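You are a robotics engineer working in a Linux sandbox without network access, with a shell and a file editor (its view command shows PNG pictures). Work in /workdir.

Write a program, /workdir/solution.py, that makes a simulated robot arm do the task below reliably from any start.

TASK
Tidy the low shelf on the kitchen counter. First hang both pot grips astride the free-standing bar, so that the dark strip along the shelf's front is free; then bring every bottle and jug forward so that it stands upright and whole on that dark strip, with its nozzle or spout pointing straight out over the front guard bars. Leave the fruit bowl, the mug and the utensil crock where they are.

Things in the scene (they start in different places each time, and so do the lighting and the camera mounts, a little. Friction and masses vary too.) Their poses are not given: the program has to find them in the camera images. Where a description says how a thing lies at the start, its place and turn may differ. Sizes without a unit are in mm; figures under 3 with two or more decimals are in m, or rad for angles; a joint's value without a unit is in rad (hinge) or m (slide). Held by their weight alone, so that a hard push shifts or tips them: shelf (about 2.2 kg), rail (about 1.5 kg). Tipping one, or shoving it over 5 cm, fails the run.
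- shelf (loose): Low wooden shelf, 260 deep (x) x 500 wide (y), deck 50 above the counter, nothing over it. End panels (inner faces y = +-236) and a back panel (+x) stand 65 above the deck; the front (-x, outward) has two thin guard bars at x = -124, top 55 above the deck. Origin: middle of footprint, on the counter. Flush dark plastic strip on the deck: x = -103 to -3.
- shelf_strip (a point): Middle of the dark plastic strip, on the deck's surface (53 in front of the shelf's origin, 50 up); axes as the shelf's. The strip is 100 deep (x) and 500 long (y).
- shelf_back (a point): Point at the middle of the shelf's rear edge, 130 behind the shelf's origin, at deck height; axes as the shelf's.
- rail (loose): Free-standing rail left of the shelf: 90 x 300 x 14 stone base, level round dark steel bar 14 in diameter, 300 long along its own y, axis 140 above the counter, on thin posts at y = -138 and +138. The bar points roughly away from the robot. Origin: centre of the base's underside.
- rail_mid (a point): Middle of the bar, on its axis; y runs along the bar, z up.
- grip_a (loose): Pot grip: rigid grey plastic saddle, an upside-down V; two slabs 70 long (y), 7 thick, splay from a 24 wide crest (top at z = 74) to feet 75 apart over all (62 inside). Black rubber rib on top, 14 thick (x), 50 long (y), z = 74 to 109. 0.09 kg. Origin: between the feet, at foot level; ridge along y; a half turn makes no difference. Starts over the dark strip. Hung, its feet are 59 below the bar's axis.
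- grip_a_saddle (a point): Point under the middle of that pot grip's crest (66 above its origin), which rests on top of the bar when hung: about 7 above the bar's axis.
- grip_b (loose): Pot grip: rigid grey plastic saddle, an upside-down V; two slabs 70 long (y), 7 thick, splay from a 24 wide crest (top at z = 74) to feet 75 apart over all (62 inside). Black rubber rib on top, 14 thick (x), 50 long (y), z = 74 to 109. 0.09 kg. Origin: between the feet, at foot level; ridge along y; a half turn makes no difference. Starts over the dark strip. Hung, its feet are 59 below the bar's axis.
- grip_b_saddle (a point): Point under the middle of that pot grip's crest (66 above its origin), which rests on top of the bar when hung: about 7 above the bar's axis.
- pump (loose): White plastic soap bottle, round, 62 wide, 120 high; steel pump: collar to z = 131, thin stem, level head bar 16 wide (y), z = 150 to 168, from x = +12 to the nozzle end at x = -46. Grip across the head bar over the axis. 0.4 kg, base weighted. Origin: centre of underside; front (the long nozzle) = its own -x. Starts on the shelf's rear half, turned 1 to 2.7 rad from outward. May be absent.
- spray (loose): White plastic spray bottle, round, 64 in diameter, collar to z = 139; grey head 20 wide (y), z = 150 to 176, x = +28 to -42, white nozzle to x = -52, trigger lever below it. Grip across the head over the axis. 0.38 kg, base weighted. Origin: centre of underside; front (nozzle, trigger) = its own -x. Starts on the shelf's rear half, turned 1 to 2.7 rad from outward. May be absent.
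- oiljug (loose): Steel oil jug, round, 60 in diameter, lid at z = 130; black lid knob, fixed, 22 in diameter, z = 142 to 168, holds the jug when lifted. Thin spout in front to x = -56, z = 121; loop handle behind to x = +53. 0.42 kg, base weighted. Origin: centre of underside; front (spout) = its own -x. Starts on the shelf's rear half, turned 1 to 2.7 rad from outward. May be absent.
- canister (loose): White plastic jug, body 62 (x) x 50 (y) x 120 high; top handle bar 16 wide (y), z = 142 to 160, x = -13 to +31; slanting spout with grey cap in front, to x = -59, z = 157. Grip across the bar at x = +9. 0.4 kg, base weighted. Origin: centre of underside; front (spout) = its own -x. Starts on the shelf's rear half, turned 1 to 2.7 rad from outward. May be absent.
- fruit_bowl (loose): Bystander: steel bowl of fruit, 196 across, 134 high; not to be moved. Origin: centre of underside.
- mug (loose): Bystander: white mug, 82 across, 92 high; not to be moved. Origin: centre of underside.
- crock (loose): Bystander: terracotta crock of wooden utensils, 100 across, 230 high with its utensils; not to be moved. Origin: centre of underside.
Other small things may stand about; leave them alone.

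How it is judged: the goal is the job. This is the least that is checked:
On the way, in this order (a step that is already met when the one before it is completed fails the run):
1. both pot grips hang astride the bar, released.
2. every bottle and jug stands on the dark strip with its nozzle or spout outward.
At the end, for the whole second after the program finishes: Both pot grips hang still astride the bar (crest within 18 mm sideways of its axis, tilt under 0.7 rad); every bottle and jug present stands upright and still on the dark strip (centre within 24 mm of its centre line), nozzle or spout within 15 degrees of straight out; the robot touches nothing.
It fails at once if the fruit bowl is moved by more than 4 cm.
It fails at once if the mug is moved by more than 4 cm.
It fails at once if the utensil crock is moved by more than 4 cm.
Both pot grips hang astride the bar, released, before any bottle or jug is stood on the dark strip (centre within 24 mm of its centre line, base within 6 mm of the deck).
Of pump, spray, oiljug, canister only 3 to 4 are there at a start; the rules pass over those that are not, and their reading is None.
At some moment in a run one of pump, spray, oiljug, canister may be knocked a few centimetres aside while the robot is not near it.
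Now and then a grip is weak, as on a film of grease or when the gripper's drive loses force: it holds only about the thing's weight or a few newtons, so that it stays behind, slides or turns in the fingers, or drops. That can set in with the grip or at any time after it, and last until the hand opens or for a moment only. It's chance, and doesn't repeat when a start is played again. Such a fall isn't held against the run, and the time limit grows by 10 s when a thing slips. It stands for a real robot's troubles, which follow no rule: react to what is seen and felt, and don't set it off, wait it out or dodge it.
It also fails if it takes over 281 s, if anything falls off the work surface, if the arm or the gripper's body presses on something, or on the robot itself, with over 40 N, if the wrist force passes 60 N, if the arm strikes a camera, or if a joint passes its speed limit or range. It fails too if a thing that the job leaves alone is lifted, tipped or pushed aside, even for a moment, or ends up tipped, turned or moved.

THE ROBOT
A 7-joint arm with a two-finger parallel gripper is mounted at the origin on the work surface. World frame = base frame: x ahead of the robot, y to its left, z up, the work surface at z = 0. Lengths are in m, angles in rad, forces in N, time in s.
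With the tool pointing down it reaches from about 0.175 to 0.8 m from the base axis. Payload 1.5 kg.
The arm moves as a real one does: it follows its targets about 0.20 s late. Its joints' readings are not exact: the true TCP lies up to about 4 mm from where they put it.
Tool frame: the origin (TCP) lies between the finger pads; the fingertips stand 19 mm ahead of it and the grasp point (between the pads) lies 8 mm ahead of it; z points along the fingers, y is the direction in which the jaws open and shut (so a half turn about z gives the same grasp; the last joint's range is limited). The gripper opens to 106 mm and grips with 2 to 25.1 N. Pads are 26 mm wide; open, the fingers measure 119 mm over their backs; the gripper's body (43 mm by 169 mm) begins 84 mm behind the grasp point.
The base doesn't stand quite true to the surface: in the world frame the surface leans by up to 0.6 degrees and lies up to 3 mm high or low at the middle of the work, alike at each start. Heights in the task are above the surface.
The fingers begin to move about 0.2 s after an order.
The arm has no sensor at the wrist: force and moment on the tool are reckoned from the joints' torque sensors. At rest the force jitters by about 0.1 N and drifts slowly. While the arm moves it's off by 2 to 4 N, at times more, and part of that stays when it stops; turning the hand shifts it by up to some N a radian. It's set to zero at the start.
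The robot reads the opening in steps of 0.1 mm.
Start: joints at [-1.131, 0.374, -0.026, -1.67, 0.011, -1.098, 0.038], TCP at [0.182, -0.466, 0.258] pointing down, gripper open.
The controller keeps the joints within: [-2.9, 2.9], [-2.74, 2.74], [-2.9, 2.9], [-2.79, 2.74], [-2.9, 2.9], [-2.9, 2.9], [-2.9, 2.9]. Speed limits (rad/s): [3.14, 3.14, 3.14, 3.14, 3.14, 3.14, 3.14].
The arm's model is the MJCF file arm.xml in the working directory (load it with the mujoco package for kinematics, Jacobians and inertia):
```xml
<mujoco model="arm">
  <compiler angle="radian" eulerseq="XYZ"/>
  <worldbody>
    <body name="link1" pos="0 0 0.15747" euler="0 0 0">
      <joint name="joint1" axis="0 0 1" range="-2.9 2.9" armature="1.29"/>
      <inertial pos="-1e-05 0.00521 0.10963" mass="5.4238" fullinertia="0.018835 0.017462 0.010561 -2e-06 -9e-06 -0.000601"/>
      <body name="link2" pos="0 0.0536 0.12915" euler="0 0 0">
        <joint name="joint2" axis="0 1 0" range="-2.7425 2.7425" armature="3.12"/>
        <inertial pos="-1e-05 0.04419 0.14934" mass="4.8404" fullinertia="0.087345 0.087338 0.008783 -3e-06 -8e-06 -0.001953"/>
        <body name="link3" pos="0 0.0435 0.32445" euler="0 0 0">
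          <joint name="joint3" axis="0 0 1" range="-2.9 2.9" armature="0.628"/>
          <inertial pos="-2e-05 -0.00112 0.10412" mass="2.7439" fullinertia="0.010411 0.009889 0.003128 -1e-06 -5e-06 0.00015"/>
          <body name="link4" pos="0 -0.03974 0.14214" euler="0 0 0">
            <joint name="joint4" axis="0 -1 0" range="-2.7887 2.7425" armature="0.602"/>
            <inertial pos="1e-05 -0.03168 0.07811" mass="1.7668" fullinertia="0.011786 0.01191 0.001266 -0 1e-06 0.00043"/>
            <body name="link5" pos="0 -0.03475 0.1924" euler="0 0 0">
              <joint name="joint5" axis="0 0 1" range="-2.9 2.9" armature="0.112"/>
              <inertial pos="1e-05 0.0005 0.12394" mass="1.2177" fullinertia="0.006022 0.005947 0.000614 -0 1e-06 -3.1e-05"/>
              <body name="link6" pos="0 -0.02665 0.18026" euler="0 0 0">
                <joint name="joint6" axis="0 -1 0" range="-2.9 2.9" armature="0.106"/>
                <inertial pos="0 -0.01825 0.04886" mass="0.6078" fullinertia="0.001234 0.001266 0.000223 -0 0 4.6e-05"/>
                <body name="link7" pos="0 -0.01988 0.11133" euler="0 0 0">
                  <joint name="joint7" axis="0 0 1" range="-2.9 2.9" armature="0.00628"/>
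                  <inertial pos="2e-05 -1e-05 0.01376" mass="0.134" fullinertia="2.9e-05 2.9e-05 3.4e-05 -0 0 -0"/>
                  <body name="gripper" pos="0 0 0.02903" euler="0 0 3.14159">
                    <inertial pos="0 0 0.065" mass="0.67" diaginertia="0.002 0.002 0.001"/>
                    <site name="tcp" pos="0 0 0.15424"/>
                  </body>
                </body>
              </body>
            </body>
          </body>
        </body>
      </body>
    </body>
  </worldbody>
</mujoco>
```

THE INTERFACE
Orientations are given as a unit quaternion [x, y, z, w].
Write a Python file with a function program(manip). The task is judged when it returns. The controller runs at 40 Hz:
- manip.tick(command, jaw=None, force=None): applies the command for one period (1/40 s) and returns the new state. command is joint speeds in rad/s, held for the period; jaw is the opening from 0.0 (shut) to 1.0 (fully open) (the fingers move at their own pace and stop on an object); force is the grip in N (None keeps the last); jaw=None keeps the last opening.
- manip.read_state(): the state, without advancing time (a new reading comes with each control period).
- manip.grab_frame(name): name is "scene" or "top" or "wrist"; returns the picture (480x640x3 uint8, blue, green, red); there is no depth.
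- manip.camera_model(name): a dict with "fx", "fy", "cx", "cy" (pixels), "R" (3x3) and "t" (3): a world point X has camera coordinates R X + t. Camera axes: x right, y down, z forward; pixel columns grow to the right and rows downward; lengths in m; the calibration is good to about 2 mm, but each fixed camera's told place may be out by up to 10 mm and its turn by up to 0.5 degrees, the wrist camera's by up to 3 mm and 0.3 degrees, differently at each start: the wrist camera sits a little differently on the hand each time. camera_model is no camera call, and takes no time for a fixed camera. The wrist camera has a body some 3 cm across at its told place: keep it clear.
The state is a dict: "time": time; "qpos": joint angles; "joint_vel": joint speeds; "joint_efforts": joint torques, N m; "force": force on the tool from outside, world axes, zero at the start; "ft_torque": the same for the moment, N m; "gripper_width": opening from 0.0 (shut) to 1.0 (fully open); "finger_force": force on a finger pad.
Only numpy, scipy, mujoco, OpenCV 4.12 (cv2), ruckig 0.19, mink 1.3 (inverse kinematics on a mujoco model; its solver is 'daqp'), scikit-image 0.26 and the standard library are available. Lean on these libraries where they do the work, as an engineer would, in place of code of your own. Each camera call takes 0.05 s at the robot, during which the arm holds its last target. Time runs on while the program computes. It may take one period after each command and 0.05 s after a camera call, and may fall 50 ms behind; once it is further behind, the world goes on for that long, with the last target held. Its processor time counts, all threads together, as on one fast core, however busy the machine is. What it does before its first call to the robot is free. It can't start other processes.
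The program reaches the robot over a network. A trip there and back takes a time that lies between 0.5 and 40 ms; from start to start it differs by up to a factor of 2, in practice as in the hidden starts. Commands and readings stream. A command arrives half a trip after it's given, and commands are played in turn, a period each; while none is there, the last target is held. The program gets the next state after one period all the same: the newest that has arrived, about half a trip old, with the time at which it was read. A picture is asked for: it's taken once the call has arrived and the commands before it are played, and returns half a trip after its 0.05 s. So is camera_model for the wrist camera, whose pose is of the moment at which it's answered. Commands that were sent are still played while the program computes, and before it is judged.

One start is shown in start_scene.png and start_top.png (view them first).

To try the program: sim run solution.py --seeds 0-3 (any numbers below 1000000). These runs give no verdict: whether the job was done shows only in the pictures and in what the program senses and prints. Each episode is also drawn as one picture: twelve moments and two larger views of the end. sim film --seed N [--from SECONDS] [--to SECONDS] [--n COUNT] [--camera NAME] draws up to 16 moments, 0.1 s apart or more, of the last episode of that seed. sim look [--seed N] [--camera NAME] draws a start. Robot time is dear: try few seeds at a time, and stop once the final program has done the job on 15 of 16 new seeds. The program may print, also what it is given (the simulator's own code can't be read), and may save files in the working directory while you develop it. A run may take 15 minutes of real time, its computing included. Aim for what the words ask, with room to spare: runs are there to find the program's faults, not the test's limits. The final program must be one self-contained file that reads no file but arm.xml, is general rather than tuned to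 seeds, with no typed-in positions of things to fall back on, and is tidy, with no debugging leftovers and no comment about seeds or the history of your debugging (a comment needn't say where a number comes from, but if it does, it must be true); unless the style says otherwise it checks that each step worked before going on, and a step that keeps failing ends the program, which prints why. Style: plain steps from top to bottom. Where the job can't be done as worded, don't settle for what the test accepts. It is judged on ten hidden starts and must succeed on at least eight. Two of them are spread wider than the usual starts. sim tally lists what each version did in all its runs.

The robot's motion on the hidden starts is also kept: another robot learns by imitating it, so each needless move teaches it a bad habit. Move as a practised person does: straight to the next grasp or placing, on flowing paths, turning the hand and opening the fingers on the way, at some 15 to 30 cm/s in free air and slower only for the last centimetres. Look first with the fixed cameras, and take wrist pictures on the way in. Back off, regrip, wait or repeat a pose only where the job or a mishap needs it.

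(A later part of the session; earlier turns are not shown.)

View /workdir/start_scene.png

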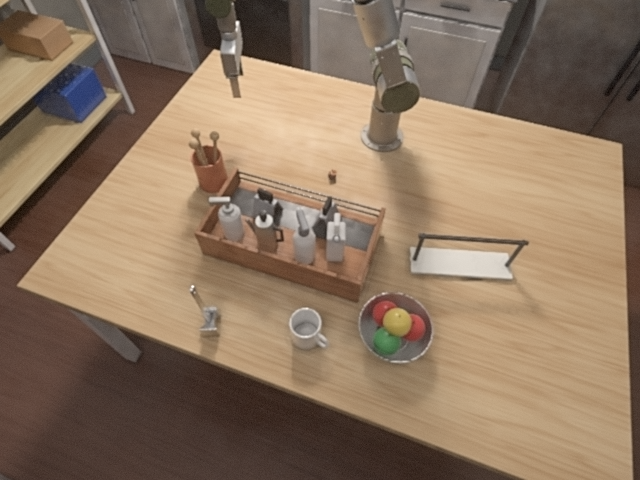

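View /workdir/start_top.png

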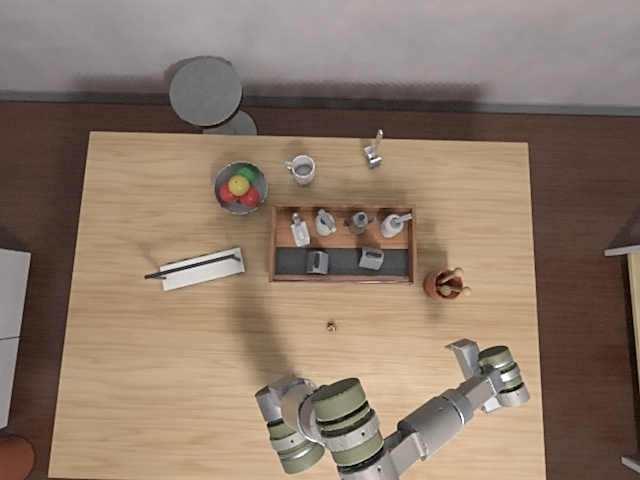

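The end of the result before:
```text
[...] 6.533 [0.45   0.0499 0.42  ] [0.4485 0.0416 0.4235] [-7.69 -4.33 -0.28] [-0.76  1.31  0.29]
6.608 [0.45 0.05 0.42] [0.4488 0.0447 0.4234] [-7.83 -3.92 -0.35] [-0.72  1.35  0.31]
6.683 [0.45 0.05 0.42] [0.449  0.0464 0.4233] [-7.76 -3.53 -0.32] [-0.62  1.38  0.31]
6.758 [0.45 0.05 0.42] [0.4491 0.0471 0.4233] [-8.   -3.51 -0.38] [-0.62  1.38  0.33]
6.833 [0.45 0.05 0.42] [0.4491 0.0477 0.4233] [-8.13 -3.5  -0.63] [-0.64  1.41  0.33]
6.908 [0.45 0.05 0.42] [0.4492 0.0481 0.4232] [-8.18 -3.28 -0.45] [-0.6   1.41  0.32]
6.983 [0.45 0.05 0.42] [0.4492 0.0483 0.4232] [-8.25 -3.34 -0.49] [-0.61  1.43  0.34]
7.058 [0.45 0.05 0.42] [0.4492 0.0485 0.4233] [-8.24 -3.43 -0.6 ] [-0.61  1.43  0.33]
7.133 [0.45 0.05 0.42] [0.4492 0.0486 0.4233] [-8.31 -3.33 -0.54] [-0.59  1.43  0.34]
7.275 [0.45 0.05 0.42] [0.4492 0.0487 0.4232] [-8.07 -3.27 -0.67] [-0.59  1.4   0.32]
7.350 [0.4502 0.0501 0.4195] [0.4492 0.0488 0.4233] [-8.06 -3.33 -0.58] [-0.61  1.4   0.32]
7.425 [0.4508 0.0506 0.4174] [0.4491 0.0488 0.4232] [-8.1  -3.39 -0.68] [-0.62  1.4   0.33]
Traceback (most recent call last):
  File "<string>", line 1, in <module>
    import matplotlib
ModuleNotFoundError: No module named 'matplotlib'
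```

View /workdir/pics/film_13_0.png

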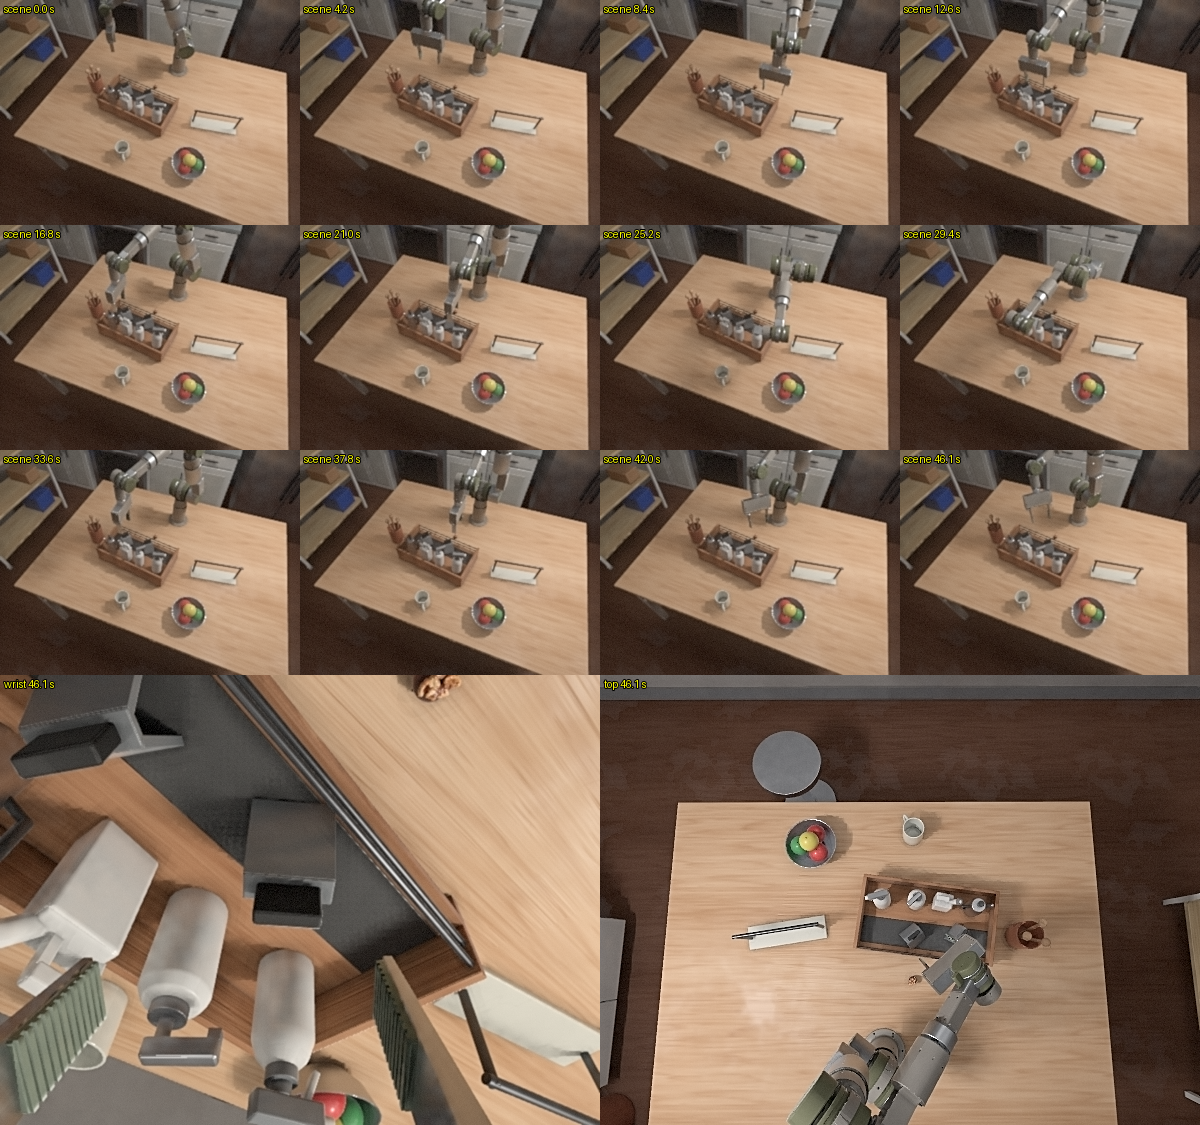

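```bash
cd /workdir; python -c "
import pickle,cv2,numpy as np
P=pickle.load(open('data/p1.pkl','rb'))['pics']
f=lambda i,x,y:cv2.resize(P[i][1][y:y+310,x:x+310],None,fx=2,fy=2,interpolation=cv2.INTER_CUBIC)
cv2.imwrite('pics/a.png',np.vstack([np.hstack([f(16,100,0),f(16,290,0),f(13,320,0)]),np.hstack([f(22,110,170),f(18,0,0),f(3,330,170)])]))
ims=[]
for k in (0,1,4,6):
  s=pickle.load(open(f'data/s{k}.pkl','rb'))
  ims.append(np.hstack([cv2.resize(s['top'][0][180:310,230:440],None,fx=4,fy=4,interpolation=cv2.INTER_CUBIC),cv2.resize(s['scene'][0][165:295,190:410],None,fx=4,fy=4,interpolation=cv2.INTER_CUBIC)]))
cv2.imwrite('pics/b.png',np.vstack(ims))"
```

View /workdir/pics/a.png

View /workdir/pics/b.png

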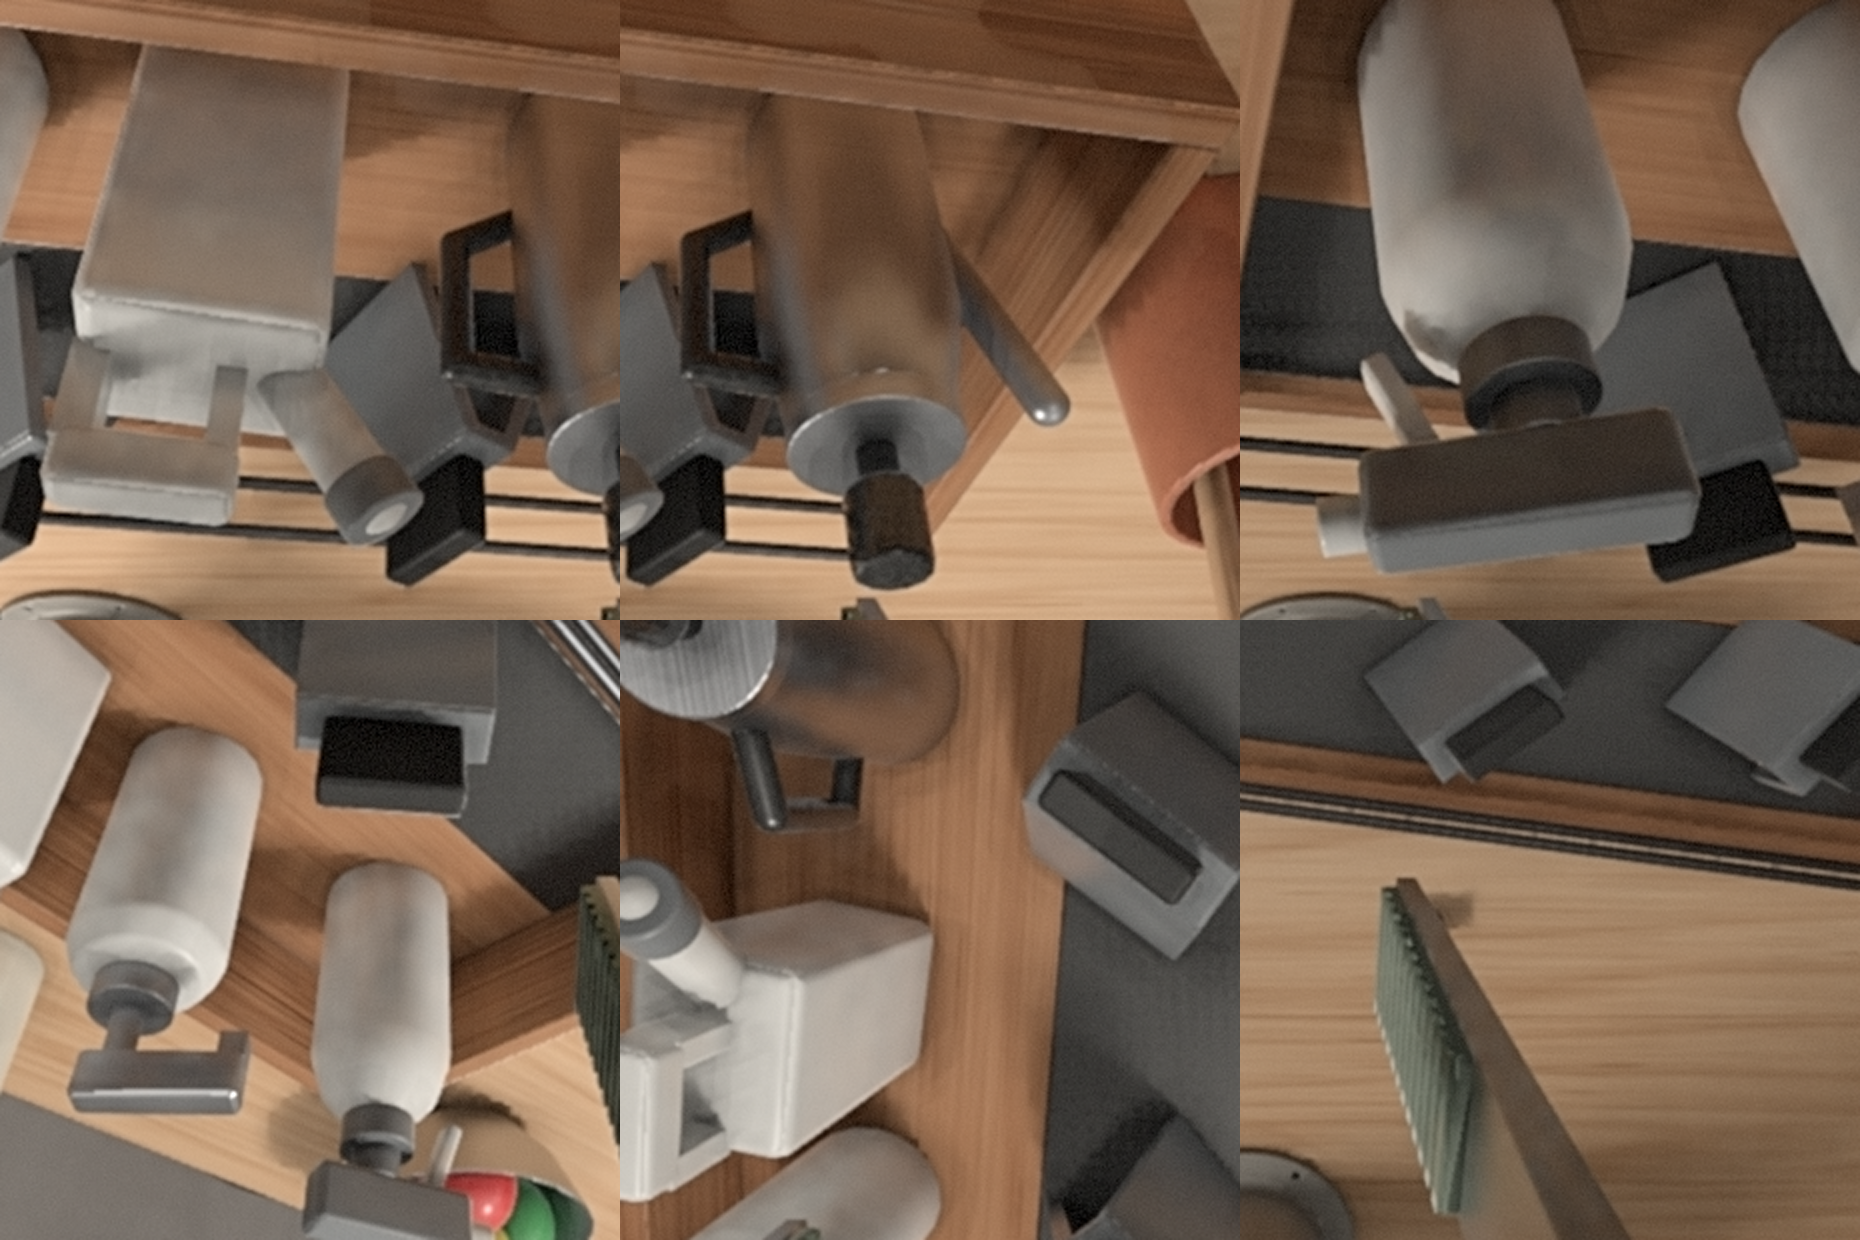

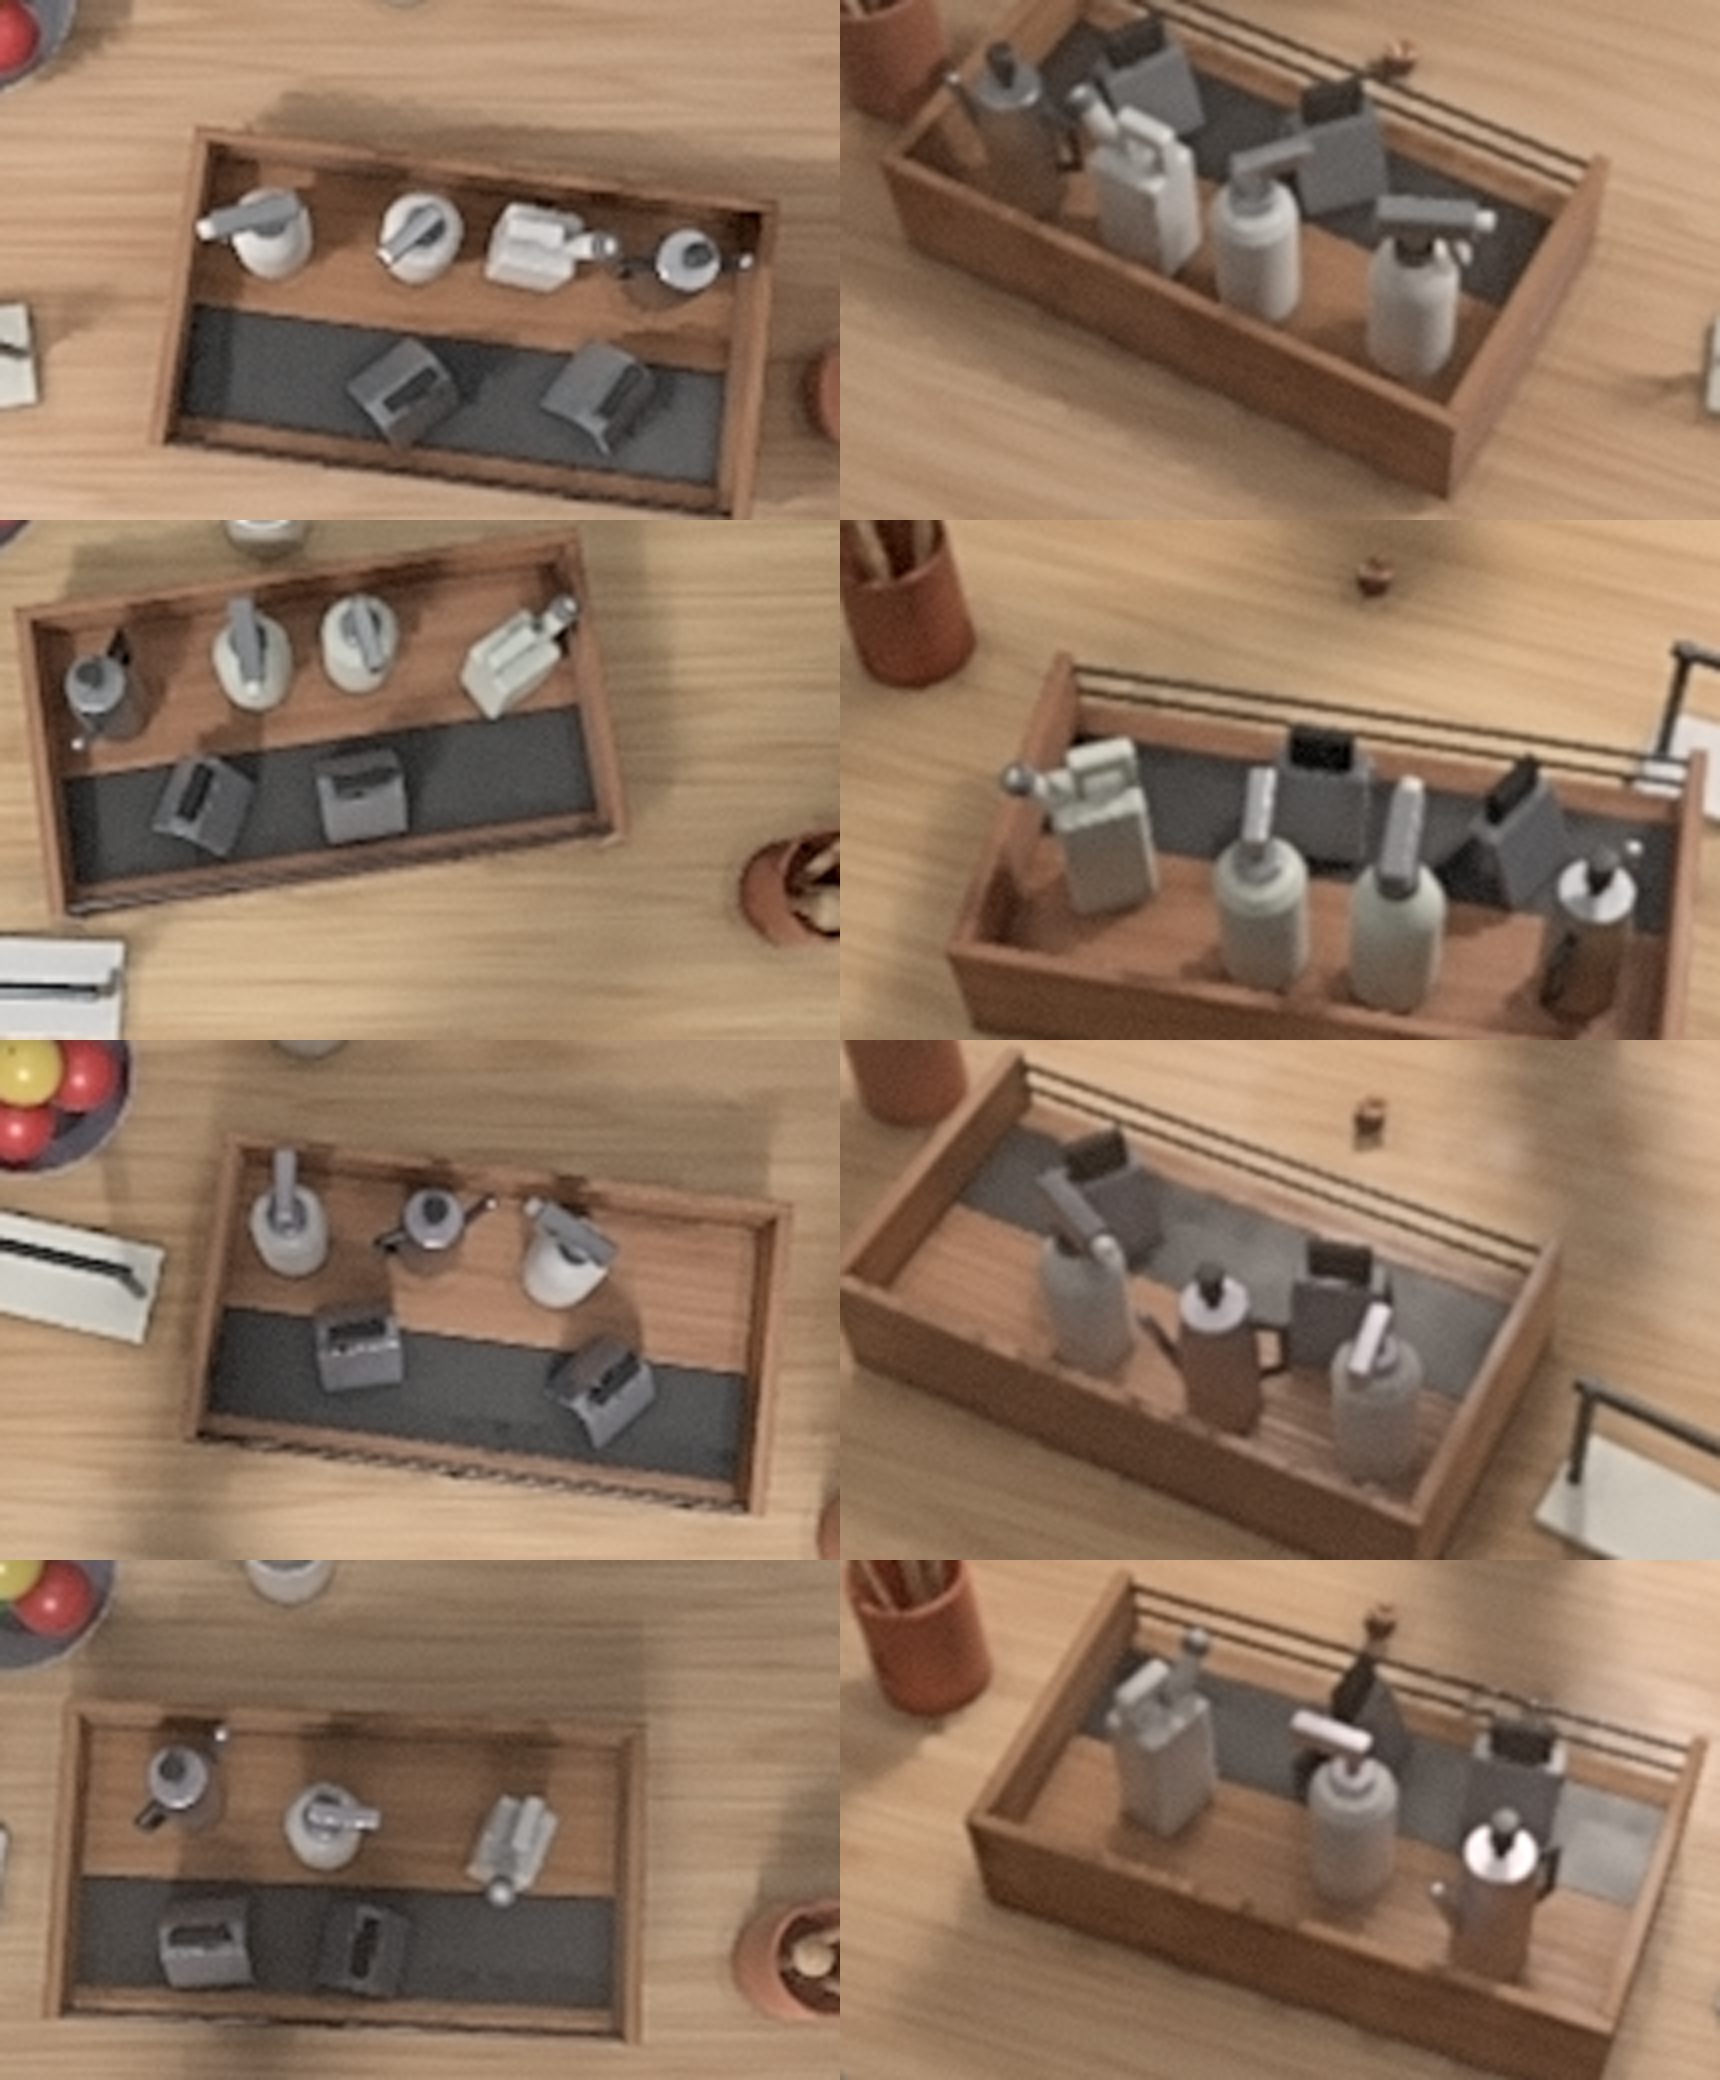

